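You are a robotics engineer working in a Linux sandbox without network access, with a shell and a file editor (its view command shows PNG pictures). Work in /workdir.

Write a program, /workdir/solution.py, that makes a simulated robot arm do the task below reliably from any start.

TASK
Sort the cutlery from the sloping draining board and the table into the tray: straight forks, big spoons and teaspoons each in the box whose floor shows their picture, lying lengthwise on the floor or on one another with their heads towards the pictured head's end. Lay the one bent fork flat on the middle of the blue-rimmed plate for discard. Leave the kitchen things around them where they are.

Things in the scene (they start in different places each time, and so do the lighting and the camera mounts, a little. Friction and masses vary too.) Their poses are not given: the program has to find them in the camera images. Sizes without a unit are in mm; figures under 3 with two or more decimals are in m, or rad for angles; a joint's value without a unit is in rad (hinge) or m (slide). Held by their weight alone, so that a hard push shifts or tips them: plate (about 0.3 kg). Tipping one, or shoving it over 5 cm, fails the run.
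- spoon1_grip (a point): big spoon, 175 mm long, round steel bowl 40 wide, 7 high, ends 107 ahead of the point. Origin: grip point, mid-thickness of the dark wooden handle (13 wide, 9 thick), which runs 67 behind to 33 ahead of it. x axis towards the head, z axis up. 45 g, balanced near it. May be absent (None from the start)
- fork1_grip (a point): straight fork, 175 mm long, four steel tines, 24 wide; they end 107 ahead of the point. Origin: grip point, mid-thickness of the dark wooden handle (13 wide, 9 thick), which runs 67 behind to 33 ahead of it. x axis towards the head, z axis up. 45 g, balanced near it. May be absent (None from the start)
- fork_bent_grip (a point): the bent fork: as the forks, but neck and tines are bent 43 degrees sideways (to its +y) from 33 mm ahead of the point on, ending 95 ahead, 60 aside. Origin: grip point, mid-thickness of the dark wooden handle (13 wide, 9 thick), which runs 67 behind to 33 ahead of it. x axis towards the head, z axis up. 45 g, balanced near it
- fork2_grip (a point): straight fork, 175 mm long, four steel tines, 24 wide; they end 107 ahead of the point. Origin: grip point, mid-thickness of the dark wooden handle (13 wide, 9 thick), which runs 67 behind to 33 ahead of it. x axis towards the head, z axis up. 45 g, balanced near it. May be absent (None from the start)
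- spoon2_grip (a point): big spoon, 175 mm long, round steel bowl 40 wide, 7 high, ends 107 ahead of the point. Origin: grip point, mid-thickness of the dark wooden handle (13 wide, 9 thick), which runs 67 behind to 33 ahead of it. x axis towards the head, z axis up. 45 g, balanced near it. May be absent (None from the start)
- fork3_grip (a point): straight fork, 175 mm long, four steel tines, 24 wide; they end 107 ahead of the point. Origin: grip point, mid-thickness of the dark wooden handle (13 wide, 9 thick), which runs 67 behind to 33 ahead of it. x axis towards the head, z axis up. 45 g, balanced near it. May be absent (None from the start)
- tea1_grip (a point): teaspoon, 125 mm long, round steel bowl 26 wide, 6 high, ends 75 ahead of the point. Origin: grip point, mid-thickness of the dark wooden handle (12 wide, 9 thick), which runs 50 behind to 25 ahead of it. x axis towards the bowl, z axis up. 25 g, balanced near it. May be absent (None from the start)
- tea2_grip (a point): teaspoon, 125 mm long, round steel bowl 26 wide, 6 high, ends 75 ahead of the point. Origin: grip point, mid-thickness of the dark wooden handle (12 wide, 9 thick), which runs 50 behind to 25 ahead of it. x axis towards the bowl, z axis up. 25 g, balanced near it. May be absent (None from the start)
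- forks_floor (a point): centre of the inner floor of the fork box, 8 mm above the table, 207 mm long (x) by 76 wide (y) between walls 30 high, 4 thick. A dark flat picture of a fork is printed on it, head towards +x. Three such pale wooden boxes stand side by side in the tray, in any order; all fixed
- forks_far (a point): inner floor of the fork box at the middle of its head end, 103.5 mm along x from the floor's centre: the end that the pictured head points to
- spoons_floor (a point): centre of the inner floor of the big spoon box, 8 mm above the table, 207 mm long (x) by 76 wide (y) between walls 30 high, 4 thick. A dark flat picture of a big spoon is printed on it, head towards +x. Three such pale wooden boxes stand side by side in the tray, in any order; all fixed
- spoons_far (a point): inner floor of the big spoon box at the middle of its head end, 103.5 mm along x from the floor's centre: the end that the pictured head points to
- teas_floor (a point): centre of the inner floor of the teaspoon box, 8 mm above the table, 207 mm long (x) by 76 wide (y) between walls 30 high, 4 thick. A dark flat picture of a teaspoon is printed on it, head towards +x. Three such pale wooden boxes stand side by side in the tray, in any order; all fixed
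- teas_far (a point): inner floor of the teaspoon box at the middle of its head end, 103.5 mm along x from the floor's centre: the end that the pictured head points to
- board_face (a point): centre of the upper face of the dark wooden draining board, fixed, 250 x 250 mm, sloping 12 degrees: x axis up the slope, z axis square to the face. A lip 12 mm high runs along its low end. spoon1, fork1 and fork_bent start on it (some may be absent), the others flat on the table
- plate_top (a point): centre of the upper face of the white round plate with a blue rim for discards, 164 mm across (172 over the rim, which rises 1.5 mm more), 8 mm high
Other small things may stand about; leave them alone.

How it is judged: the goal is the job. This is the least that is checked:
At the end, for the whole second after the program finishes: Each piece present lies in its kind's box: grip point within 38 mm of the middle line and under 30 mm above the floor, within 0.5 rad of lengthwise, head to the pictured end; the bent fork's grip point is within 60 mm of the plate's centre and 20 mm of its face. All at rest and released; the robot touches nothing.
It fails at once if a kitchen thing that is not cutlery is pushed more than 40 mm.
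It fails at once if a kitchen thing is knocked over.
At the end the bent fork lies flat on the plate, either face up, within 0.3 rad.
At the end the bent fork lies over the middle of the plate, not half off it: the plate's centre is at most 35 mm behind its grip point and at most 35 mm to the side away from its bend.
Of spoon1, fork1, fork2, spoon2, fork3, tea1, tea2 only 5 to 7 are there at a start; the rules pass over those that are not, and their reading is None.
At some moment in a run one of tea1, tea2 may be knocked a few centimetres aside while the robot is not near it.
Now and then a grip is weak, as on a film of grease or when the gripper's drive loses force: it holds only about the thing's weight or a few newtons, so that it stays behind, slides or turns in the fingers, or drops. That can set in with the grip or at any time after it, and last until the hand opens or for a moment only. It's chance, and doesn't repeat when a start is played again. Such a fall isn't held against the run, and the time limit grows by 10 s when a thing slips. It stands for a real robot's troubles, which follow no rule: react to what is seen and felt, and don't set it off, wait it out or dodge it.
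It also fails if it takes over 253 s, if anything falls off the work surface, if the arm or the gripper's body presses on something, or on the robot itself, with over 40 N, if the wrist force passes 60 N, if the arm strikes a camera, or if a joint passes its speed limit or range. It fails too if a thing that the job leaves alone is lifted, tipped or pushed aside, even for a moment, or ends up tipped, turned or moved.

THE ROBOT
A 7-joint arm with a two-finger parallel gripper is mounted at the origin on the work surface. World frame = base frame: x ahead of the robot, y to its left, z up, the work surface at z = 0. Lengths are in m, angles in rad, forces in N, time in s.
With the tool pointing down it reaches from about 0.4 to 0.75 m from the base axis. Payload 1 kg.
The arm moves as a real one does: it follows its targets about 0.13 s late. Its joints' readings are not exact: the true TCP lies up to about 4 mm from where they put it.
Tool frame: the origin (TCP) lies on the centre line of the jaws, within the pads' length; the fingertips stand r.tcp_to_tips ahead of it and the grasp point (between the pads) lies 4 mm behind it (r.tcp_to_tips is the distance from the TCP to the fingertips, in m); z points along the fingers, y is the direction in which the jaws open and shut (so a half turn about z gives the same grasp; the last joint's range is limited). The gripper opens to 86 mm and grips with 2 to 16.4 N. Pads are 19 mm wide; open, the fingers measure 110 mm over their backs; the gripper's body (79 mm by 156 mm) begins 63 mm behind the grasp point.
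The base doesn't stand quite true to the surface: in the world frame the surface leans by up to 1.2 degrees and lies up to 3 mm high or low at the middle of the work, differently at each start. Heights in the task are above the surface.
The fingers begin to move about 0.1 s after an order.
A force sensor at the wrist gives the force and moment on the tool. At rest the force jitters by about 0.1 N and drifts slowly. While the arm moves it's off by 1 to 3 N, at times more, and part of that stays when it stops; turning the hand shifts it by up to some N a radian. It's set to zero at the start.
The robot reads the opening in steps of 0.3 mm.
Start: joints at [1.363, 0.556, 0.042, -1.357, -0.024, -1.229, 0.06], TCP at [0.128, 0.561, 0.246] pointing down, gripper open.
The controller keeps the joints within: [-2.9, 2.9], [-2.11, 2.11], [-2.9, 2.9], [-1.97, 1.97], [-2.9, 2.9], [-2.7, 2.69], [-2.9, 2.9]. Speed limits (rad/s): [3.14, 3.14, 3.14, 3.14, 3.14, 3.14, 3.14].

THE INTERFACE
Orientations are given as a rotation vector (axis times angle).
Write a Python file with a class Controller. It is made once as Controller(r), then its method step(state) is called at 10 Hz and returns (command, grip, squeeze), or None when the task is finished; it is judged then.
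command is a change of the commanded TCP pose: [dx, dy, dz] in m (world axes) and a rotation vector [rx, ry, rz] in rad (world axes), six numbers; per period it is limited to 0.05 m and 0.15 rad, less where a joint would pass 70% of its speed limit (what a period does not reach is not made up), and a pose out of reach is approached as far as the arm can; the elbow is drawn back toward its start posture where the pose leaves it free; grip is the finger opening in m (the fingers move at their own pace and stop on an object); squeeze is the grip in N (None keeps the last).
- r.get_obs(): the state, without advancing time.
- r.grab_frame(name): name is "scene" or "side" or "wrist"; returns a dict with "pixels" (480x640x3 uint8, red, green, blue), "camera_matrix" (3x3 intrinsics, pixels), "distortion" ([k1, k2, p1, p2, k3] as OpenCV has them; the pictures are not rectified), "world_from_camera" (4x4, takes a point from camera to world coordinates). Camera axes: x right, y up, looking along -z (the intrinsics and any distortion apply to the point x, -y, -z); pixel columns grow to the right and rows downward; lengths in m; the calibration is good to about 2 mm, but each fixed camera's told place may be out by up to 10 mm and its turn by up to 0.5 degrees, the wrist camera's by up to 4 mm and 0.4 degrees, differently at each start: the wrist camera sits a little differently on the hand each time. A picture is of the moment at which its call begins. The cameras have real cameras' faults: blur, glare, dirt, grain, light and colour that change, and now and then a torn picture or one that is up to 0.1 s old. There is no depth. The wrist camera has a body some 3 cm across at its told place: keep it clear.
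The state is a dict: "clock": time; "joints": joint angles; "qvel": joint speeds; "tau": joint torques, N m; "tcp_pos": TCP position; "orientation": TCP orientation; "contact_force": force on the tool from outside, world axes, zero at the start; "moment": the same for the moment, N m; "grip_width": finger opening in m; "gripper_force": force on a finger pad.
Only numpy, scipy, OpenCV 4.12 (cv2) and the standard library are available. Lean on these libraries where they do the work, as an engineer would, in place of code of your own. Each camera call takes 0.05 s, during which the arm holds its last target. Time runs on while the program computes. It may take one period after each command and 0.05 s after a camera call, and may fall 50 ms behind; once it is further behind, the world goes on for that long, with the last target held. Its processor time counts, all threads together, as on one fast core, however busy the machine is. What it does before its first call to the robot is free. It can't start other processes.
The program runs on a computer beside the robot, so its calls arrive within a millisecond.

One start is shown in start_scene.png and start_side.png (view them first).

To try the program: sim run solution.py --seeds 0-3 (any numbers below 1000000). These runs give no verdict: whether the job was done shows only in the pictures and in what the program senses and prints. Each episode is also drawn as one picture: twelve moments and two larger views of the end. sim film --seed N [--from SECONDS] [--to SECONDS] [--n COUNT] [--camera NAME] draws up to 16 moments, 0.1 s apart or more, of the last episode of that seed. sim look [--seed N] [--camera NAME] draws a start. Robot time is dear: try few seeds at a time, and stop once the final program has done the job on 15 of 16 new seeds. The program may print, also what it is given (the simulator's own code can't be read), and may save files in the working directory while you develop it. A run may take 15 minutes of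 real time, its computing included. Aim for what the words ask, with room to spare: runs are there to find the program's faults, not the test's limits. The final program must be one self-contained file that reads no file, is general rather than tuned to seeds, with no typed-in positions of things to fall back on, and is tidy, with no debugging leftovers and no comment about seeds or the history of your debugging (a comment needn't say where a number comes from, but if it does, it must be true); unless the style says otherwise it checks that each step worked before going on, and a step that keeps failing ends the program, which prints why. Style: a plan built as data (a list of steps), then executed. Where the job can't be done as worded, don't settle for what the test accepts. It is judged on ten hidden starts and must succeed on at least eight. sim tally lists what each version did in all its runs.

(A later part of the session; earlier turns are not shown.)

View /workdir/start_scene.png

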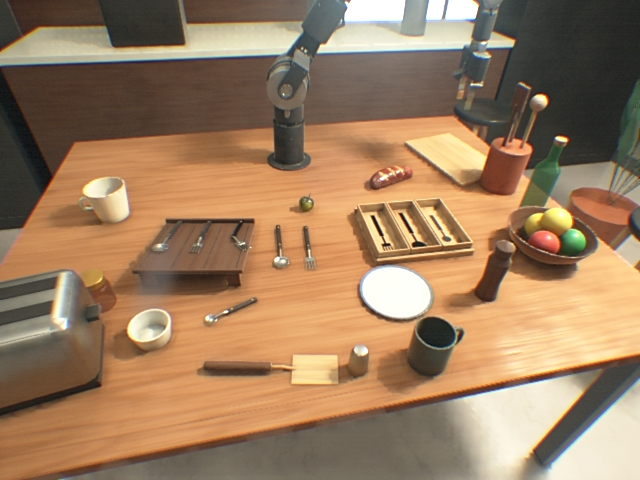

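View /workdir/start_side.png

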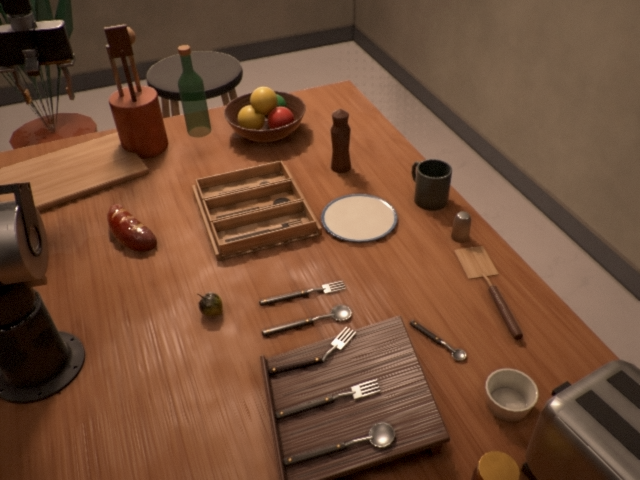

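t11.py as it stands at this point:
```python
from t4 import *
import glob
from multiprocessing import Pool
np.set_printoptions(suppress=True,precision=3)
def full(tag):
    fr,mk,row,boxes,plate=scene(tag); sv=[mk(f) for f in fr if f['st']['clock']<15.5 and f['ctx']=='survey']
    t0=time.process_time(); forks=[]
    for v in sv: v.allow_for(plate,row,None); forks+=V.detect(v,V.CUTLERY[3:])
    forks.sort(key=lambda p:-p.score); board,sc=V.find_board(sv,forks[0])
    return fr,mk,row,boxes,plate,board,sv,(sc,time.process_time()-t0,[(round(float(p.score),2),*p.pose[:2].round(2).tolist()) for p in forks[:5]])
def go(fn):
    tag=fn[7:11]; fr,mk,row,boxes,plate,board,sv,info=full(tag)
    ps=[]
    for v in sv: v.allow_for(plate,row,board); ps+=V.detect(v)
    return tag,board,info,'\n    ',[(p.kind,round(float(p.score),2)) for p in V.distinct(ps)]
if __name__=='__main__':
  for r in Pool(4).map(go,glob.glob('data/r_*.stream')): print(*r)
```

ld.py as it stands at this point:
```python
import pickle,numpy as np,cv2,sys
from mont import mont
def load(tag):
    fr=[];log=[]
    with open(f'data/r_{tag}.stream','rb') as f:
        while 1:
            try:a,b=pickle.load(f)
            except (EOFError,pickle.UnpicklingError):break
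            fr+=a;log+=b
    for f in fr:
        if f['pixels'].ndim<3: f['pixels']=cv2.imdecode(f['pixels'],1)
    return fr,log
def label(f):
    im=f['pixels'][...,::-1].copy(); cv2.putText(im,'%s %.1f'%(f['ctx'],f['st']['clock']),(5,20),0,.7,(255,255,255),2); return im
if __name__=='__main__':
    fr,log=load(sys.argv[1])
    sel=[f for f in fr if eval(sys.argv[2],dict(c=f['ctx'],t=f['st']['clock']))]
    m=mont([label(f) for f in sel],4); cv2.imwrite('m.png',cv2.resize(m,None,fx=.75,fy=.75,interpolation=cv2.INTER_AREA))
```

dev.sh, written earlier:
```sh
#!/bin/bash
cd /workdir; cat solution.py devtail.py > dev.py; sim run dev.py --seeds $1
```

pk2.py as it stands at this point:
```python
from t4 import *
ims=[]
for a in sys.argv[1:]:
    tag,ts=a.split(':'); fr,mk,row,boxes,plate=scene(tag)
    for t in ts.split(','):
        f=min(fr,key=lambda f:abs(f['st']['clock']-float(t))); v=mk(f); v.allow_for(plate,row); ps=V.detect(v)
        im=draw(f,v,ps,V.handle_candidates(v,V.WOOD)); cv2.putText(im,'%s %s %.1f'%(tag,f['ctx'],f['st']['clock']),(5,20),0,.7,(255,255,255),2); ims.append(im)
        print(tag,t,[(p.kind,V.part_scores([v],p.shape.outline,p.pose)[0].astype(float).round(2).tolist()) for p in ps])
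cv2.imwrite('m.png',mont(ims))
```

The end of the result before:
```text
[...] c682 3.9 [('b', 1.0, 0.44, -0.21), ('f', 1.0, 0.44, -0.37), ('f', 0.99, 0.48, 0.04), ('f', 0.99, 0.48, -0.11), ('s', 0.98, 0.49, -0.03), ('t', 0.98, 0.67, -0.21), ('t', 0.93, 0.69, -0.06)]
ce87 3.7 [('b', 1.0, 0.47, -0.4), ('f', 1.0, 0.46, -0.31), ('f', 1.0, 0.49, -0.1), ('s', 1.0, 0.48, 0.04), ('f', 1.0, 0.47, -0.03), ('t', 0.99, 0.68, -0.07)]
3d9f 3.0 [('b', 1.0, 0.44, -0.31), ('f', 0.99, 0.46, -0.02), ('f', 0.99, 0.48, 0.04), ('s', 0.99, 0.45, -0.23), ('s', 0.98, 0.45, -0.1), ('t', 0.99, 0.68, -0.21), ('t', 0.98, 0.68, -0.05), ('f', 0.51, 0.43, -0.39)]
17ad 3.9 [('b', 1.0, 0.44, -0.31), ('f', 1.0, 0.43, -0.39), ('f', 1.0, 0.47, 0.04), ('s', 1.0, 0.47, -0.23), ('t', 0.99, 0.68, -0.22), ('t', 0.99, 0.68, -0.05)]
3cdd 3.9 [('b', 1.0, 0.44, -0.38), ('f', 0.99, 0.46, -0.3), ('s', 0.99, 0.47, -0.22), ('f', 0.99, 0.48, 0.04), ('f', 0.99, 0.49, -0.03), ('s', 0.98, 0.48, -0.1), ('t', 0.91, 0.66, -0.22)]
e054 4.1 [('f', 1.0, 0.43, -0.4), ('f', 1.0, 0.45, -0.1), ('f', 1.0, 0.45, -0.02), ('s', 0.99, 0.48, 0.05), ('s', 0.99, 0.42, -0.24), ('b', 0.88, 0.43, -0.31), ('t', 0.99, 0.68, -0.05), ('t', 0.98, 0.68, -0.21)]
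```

```bash
cd /workdir && sim run solution.py --seeds 102,104,105,106 2>&1 | grep -v "box at\|plate at\|board at"
```

```text
seed 102: ran (145.52 s, 19.62 s of it while the program computed)
  peaks (forces smoothed over 0.04 s; joint_speed as a share of its limit): {'wrist_N': 19.2, 'joint_speed': 0.33}
  printed:
      22.9 s  bent fork seen at [ 0.451 -0.374], fit 1.00
      22.9 s  fork seen at [ 0.449 -0.296], fit 0.99
      22.9 s  fork seen at [0.471 0.042], fit 0.97
      22.9 s  spoon seen at [ 0.467 -0.1  ], fit 0.96
      22.9 s  spoon seen at [ 0.459 -0.216], fit 0.96
      22.9 s  teaspoon seen at [ 0.669 -0.242], fit 0.91
      29.4 s  fork located at [ 0.471  0.044 -0.004], fit 0.98
      41.2 s  fork put away
      44.2 s  spoon located at [ 0.467 -0.099 -0.   ], fit 0.94
      56.4 s  spoon put away
      60.4 s  spoon located at [ 0.461 -0.215  0.036], fit 0.93
      72.9 s  spoon put away
      79.8 s  teaspoon located at [ 0.699 -0.229 -0.005], fit 0.84
      94.1 s  teaspoon put away
      97.7 s  fork located at [ 0.45  -0.295  0.032], fit 0.99
     111.0 s  fork put away
     115.3 s  bent fork located at [ 0.451 -0.374  0.03 ], fit 1.00
     128.3 s  bent fork put away
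     140.0 s  finished; put away: {'fork': 2, 'spoon': 2, 'teaspoon': 1, 'bent fork': 1}
seed 104: ran (176.21 s, 23.26 s of it while the program computed)
  peaks (forces smoothed over 0.04 s; joint_speed as a share of its limit): {'wrist_N': 16.32, 'joint_speed': 0.43}
  printed:
      22.8 s  bent fork seen at [ 0.44  -0.224], fit 1.00
      22.8 s  fork seen at [ 0.445 -0.294], fit 1.00
      22.8 s  fork seen at [ 0.449 -0.107], fit 0.99
      22.8 s  fork seen at [0.462 0.047], fit 0.99
      22.8 s  spoon seen at [ 0.46  -0.024], fit 0.99
      22.8 s  spoon seen at [ 0.438 -0.379], fit 0.98
      22.8 s  teaspoon seen at [ 0.685 -0.049], fit 0.77
      29.0 s  fork located at [0.463 0.047 0.004], fit 0.97
      41.0 s  fork put away
      41.0 s  teaspoon seen at [0.485 0.191], fit 0.70
      43.4 s  no teaspoon there on a closer look
      46.4 s  spoon located at [ 0.461 -0.023  0.007], fit 0.94
      58.7 s  spoon put away
      62.8 s  no teaspoon there on a closer look
      66.7 s  fork located at [ 0.451 -0.107  0.003], fit 0.98
      79.2 s  fork put away
      82.6 s  bent fork located at [ 0.441 -0.222  0.039], fit 1.00
      96.1 s  bent fork put away
      99.3 s  fork located at [ 0.445 -0.294  0.04 ], fit 0.99
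     111.8 s  fork put away
     115.4 s  spoon located at [ 0.438 -0.377  0.039], fit 0.95
     128.6 s  spoon put away
     141.1 s  teaspoon seen at [ 0.626 -0.012], fit 0.95
     146.8 s  teaspoon located at [ 0.624 -0.011  0.004], fit 0.73
     159.8 s  teaspoon put away
     171.5 s  finished; put away: {'fork': 3, 'spoon': 2, 'bent fork': 1, 'teaspoon': 1}
seed 105: ran (143.02 s, 15.92 s of it while the program computed)
  peaks (forces smoothed over 0.04 s; joint_speed as a share of its limit): {'wrist_N': 16.21, 'joint_speed': 0.54}
  printed:
      22.3 s  bent fork seen at [ 0.454 -0.309], fit 1.00
      22.3 s  fork seen at [ 0.458 -0.389], fit 0.99
      22.3 s  fork seen at [ 0.474 -0.028], fit 0.99
      22.3 s  spoon seen at [ 0.459 -0.108], fit 0.99
      22.3 s  spoon seen at [ 0.444 -0.228], fit 0.98
      22.3 s  teaspoon seen at [ 0.674 -0.219], fit 0.97
      28.3 s  fork located at [ 0.475 -0.028  0.005], fit 0.98
      40.1 s  fork put away
      42.6 s  spoon located at [ 0.46  -0.108  0.01 ], fit 0.96
      54.9 s  spoon put away
      58.3 s  spoon located at [ 0.446 -0.228  0.045], fit 0.98
      71.9 s  spoon put away
      78.3 s  teaspoon located at [ 0.633 -0.19   0.005], fit 0.95
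      92.8 s  teaspoon put away
      96.3 s  bent fork located at [ 0.455 -0.309  0.044], fit 1.00
     109.7 s  bent fork put away
     112.9 s  fork located at [ 0.458 -0.387  0.045], fit 0.99
     126.2 s  fork put away
     138.8 s  finished; put away: {'fork': 2, 'spoon': 2, 'teaspoon': 1, 'bent fork': 1}
seed 106: ran (158.62 s, 17.82 s of it while the program computed)
  peaks (forces smoothed over 0.04 s; joint_speed as a share of its limit): {'wrist_N': 14.82, 'joint_speed': 0.35}
  printed:
      22.6 s  bent fork seen at [ 0.454 -0.313], fit 1.00
      22.6 s  fork seen at [ 0.454 -0.385], fit 1.00
      22.6 s  fork seen at [ 0.456 -0.026], fit 1.00
      22.6 s  fork seen at [ 0.462 -0.102], fit 1.00
      22.6 s  spoon seen at [0.466 0.052], fit 0.99
      22.6 s  spoon seen at [ 0.46 -0.23], fit 0.98
      22.6 s  teaspoon seen at [ 0.68  -0.059], fit 0.94
      28.2 s  spoon located at [0.467 0.052 0.004], fit 0.98
      40.3 s  spoon put away
      43.1 s  fork located at [ 0.457 -0.027 -0.002], fit 0.99
      56.4 s  fork put away
      59.6 s  fork located at [ 0.463 -0.103 -0.003], fit 0.99
      72.3 s  fork put away
      79.6 s  teaspoon located at [ 0.668 -0.094  0.003], fit 0.89
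      93.2 s  teaspoon put away
      96.2 s  spoon located at [ 0.463 -0.228  0.038], fit 0.98
     109.8 s  spoon put away
     113.1 s  bent fork located at [ 0.456 -0.309  0.036], fit 1.00
     126.1 s  bent fork put away
     129.3 s  fork located at [ 0.455 -0.385  0.036], fit 1.00
     142.5 s  fork put away
     154.3 s  finished; put away: {'spoon': 2, 'fork': 3, 'teaspoon': 1, 'bent fork': 1}
seed 102 drawn, picture: /workdir/pics/film_37_102.png
seed 104 drawn, picture: /workdir/pics/film_37_104.png
seed 105 drawn, picture: /workdir/pics/film_37_105.png
seed 106 drawn, picture: /workdir/pics/film_37_106.png
4 run
```

```bash
cd /workdir && cat > ends.py <<'E'
import sys,glob,cv2,numpy as np
rows=[]
for s in sys.argv[1:]:
    f=max(glob.glob(f'pics/film_*_{s}.png'),key=lambda f:int(f.split('_')[1])); im=cv2.imread(f)[675:].copy()
    cv2.putText(im,s,(250,30),0,1,(0,255,0),2); rows.append(im)
if len(rows)%2: rows.append(rows[0]*0)
cv2.imwrite('m.png',np.vstack([np.hstack(rows[i:i+2]) for i in range(0,len(rows),2)]))
E
python3 ends.py 102 104 105 106; cp m.png ends.png; ./dev.sh 104 | grep -v "box at\|plate at\|board at"
```

View /workdir/ends.png

```text
seed 104: ran (167.46 s, 21.51 s of it while the program computed)
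  peaks (forces smoothed over 0.04 s; joint_speed as a share of its limit): {'wrist_N': 14.34, 'joint_speed': 0.43}
  printed:
    tag 7345
      22.7 s  bent fork seen at [ 0.441 -0.223], fit 1.00
      22.7 s  fork seen at [ 0.445 -0.294], fit 1.00
      22.7 s  fork seen at [ 0.448 -0.107], fit 0.99
      22.7 s  fork seen at [0.462 0.047], fit 0.99
      22.7 s  spoon seen at [ 0.438 -0.377], fit 0.99
      22.7 s  spoon seen at [ 0.46  -0.024], fit 0.99
      22.7 s  teaspoon seen at [ 0.684 -0.048], fit 0.77
      28.7 s  fork located at [0.464 0.047 0.004], fit 0.97
      41.1 s  fork put away
      41.1 s  teaspoon seen at [0.485 0.192], fit 0.73
      43.4 s  no teaspoon there on a closer look
      46.3 s  spoon located at [ 0.461 -0.023  0.006], fit 0.95
      58.6 s  spoon put away
      65.2 s  teaspoon located at [ 0.624 -0.012  0.004], fit 0.76
      77.6 s  teaspoon put away
      80.7 s  fork located at [ 0.45  -0.107  0.002], fit 0.98
      93.3 s  fork put away
      96.8 s  bent fork located at [ 0.441 -0.222  0.039], fit 1.00
     110.3 s  bent fork put away
     113.7 s  fork located at [ 0.445 -0.294  0.039], fit 0.99
     126.2 s  fork put away
     129.8 s  spoon located at [ 0.439 -0.377  0.039], fit 0.96
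     143.1 s  spoon put away
     143.1 s  spoon seen at [0.537 0.101], fit 0.51
     147.7 s  no spoon there on a closer look
     162.5 s  finished; put away: {'fork': 3, 'spoon': 2, 'teaspoon': 1, 'bent fork': 1}
seed 104 drawn, picture: /workdir/pics/film_38_104.png
1 run
```

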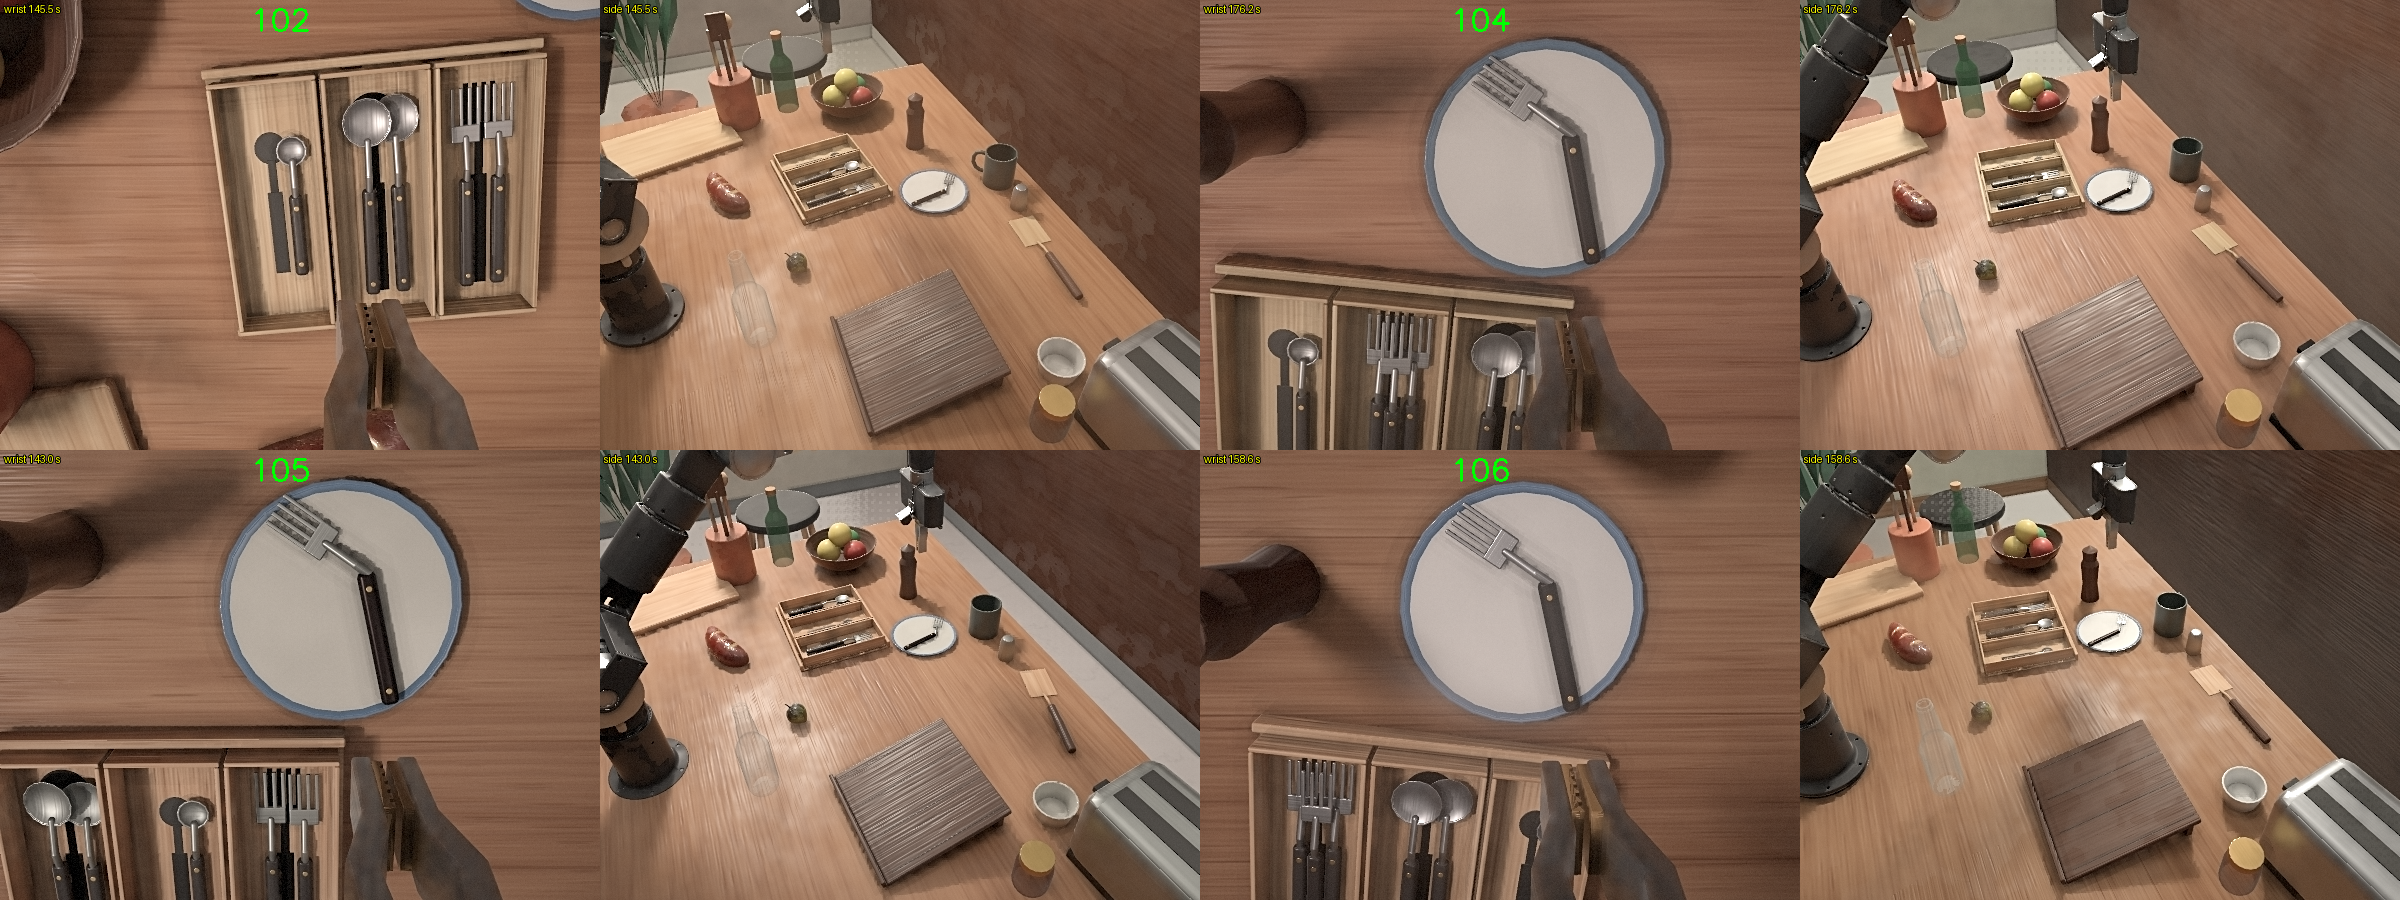

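```bash
cd /workdir && cat > pk2.py <<'E'
from t11 import *
ims=[]
for a in sys.argv[1:]:
    tag,ts=a.split(':'); fr,mk,row,boxes,plate,board,sv,info=full(tag)
    for t in ts.split(','):
        f=min(fr,key=lambda f:abs(f['st']['clock']-float(t))); v=mk(f); v.allow_for(plate,row,board); ps=V.detect(v)
        im=draw(f,v,ps,V.handle_candidates(v,V.WOOD)); cv2.putText(im,'%s %s %.1f'%(tag,f['ctx'],f['st']['clock']),(5,20),0,.7,(255,255,255),2); ims.append(im)
        print(tag,t,[(p.kind,V.part_scores([v],p.shape.outline,p.pose)[0].astype(float).round(2).tolist()) for p in ps])
cv2.imwrite('m.png',mont(ims))
E
python3 -c "
import ld
print([(f['ctx'][:3],round(f['st']['clock'],1)) for f in ld.load('7345')[0] if f['st']['clock']<70])"; python3 pk2.py 7345:13.5,60.8,62.2,63.8,65,41
```

View /workdir/m.png

```text
[('sur', 3.6), ('sur', 4.8), ('sur', 6.1), ('sur', 8.2), ('sur', 9.9), ('sur', 11.2), ('sur', 12.7), ('sur', 13.9), ('sur', 15.2), ('mea', 17.0), ('mea', 18.0), ('loc', 27.9), ('loc', 28.9), ('car', 36.1), ('ins', 41.3), ('loc', 42.6), ('loc', 43.5), ('loc', 45.5), ('loc', 46.4), ('car', 53.6), ('ins', 58.8), ('loc', 61.8), ('loc', 62.8), ('loc', 64.4), ('loc', 65.3)]
7345 13.5 [('teaspoon', [0.87, 0.85, 0.86]), ('teaspoon', [1.23, 1.16, 0.65])]
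7345 60.8 [('teaspoon', [1.36, 1.07, 0.95])]
7345 62.2 [('teaspoon', [1.36, 1.07, 0.95])]
7345 63.8 [('teaspoon', [1.39, 1.2, 0.92])]
7345 65 [('teaspoon', [1.14, 1.13, 0.66]), ('teaspoon', [0.54, 0.74, 0.63])]
7345 41 [('teaspoon', [0.77, 0.74, 0.96]), ('teaspoon', [0.55, 0.47, 0.81])]
```

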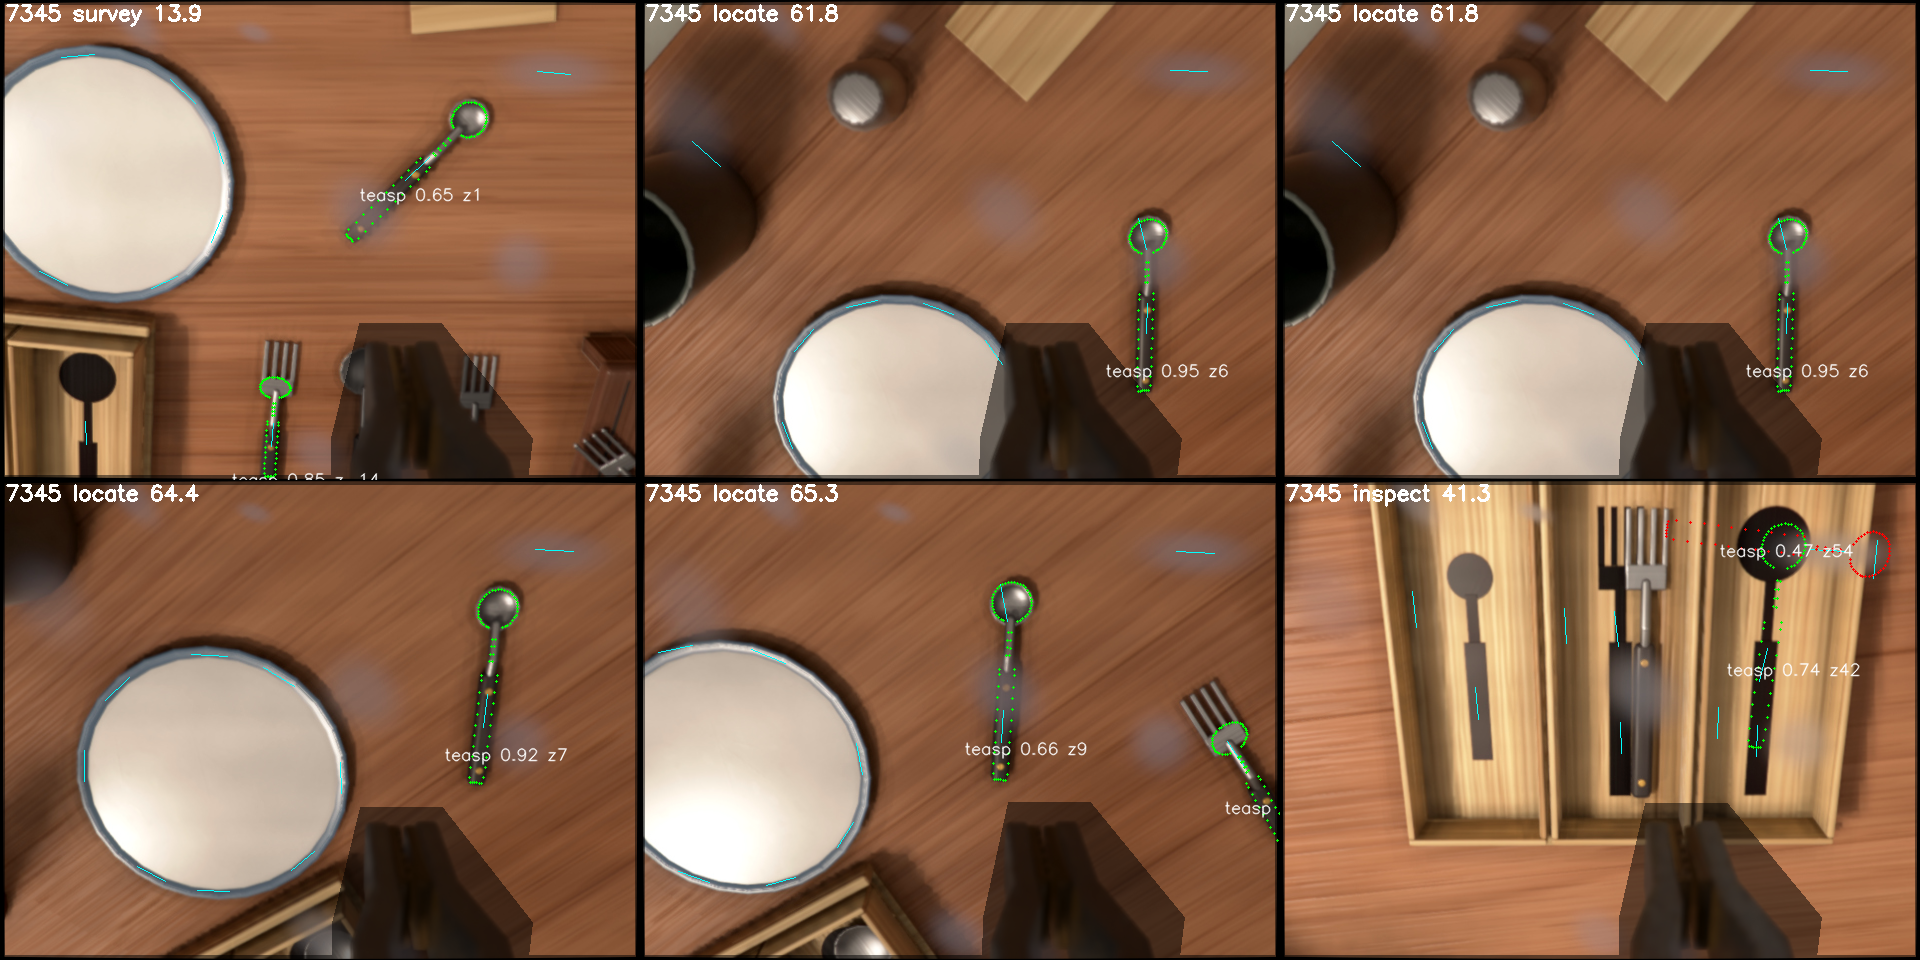

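```bash
cd /workdir && sim run solution.py --seeds 107-110 2>&1 | grep -v "box at\|plate at\|board at"; python3 ends.py 107 108 109 110
```

View /workdir/m.png

```text
seed 107: ran (143.08 s, 18.08 s of it while the program computed)
  peaks (forces smoothed over 0.04 s; joint_speed as a share of its limit): {'wrist_N': 14.13, 'joint_speed': 0.49}
  printed:
      22.4 s  bent fork seen at [ 0.427 -0.302], fit 1.00
      22.4 s  fork seen at [0.468 0.045], fit 1.00
      22.4 s  fork seen at [ 0.477 -0.027], fit 1.00
      22.4 s  spoon seen at [ 0.453 -0.097], fit 0.99
      22.4 s  spoon seen at [ 0.423 -0.224], fit 0.99
      22.4 s  teaspoon seen at [ 0.684 -0.053], fit 0.99
      28.8 s  fork located at [ 0.468  0.046 -0.001], fit 1.00
      41.1 s  fork put away
      44.1 s  fork located at [ 0.475 -0.025 -0.002], fit 1.00
      56.6 s  fork put away
      59.7 s  spoon located at [ 0.452 -0.097  0.006], fit 0.99
      72.2 s  spoon put away
      79.2 s  teaspoon located at [ 0.706 -0.082 -0.001], fit 0.99
      92.7 s  teaspoon put away
      96.3 s  spoon located at [ 0.424 -0.224  0.032], fit 0.99
     109.9 s  spoon put away
     114.0 s  bent fork located at [ 0.427 -0.3    0.031], fit 1.00
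     126.8 s  bent fork put away
     138.3 s  finished; put away: {'fork': 2, 'spoon': 2, 'teaspoon': 1, 'bent fork': 1}
seed 108: ran (139.32 s, 16.92 s of it while the program computed)
  peaks (forces smoothed over 0.04 s; joint_speed as a share of its limit): {'wrist_N': 16.1, 'joint_speed': 0.56}
  printed:
      22.5 s  bent fork seen at [ 0.458 -0.39 ], fit 1.00
      22.5 s  fork seen at [0.489 0.043], fit 1.00
      22.5 s  spoon seen at [ 0.459 -0.028], fit 1.00
      22.5 s  spoon seen at [ 0.456 -0.227], fit 0.99
      22.5 s  teaspoon seen at [ 0.677 -0.204], fit 0.98
      22.5 s  teaspoon seen at [ 0.678 -0.059], fit 0.96
      28.4 s  fork located at [0.49  0.042 0.001], fit 1.00
      40.3 s  fork put away
      42.6 s  spoon located at [ 0.46  -0.028  0.003], fit 0.99
      54.6 s  spoon put away
      58.9 s  teaspoon located at [ 0.681 -0.05   0.002], fit 0.89
      72.0 s  teaspoon put away
      75.4 s  spoon located at [ 0.456 -0.228  0.038], fit 0.99
      88.4 s  spoon put away
      92.9 s  teaspoon located at [ 0.68  -0.185  0.003], fit 0.96
     106.7 s  teaspoon put away
     110.3 s  bent fork located at [ 0.458 -0.39   0.036], fit 1.00
     123.3 s  bent fork put away
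     134.8 s  finished; put away: {'fork': 1, 'spoon': 2, 'teaspoon': 2, 'bent fork': 1}
seed 109: ran (139.97 s, 15.57 s of it while the program computed)
  peaks (forces smoothed over 0.04 s; joint_speed as a share of its limit): {'wrist_N': 15.04, 'joint_speed': 0.52}
  printed:
      22.0 s  bent fork seen at [ 0.398 -0.234], fit 1.00
      22.0 s  fork seen at [0.487 0.039], fit 1.00
      22.0 s  spoon seen at [ 0.46  -0.032], fit 0.99
      22.0 s  spoon seen at [ 0.395 -0.394], fit 0.99
      22.0 s  teaspoon seen at [ 0.681 -0.218], fit 0.99
      22.0 s  teaspoon seen at [ 0.688 -0.056], fit 0.92
      27.7 s  fork located at [0.487 0.039 0.002], fit 0.99
      40.1 s  fork put away
      43.2 s  spoon located at [ 0.459 -0.031  0.007], fit 0.99
      55.4 s  spoon put away
      59.7 s  teaspoon located at [ 0.684 -0.055  0.006], fit 0.88
      73.0 s  teaspoon put away
      76.2 s  bent fork located at [ 0.397 -0.234  0.037], fit 1.00
      90.0 s  bent fork put away
      93.1 s  teaspoon located at [ 0.684 -0.214  0.011], fit 0.98
     106.2 s  teaspoon put away
     110.3 s  spoon located at [ 0.397 -0.393  0.042], fit 0.97
     123.5 s  spoon put away
     135.8 s  finished; put away: {'fork': 1, 'spoon': 2, 'teaspoon': 2, 'bent fork': 1}
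seed 110: ran (175.64 s, 20.14 s of it while the program computed)
  peaks (forces smoothed over 0.04 s; joint_speed as a share of its limit): {'wrist_N': 16.31, 'joint_speed': 0.53}
  printed:
      22.4 s  bent fork seen at [ 0.452 -0.225], fit 1.00
      22.4 s  fork seen at [0.453 0.043], fit 0.99
      22.4 s  fork seen at [ 0.453 -0.032], fit 0.99
      22.4 s  spoon seen at [ 0.46 -0.1 ], fit 0.99
      22.4 s  spoon seen at [ 0.469 -0.384], fit 0.98
      22.4 s  teaspoon seen at [ 0.686 -0.234], fit 0.97
      22.4 s  teaspoon seen at [ 0.686 -0.053], fit 0.95
      28.9 s  fork located at [0.453 0.045 0.002], fit 0.98
      41.2 s  fork put away
      44.2 s  fork located at [ 0.454 -0.032  0.001], fit 0.98
      48.7 s  carry fork failed: it slipped out of the fingers
      53.2 s  fork seen at [ 0.453 -0.033], fit 0.99
      56.2 s  fork located at [ 0.453 -0.031  0.   ], fit 0.98
      69.0 s  fork put away
      72.0 s  spoon located at [ 0.46  -0.099  0.006], fit 0.98
      84.8 s  spoon put away
      92.5 s  teaspoon located at [ 0.7   -0.002  0.005], fit 0.91
     106.4 s  teaspoon put away
     109.8 s  bent fork located at [ 0.452 -0.224  0.039], fit 1.00
     122.7 s  bent fork put away
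     126.8 s  teaspoon located at [ 0.686 -0.234  0.004], fit 0.98
     141.2 s  teaspoon put away
     145.0 s  spoon located at [ 0.47  -0.384  0.041], fit 0.96
     158.2 s  spoon put away
     170.7 s  finished; put away: {'fork': 2, 'spoon': 2, 'teaspoon': 2, 'bent fork': 1}
seed 107 drawn, picture: /workdir/pics/film_42_107.png
seed 108 drawn, picture: /workdir/pics/film_42_108.png
seed 109 drawn, picture: /workdir/pics/film_42_109.png
seed 110 drawn, picture: /workdir/pics/film_42_110.png
4 run
```

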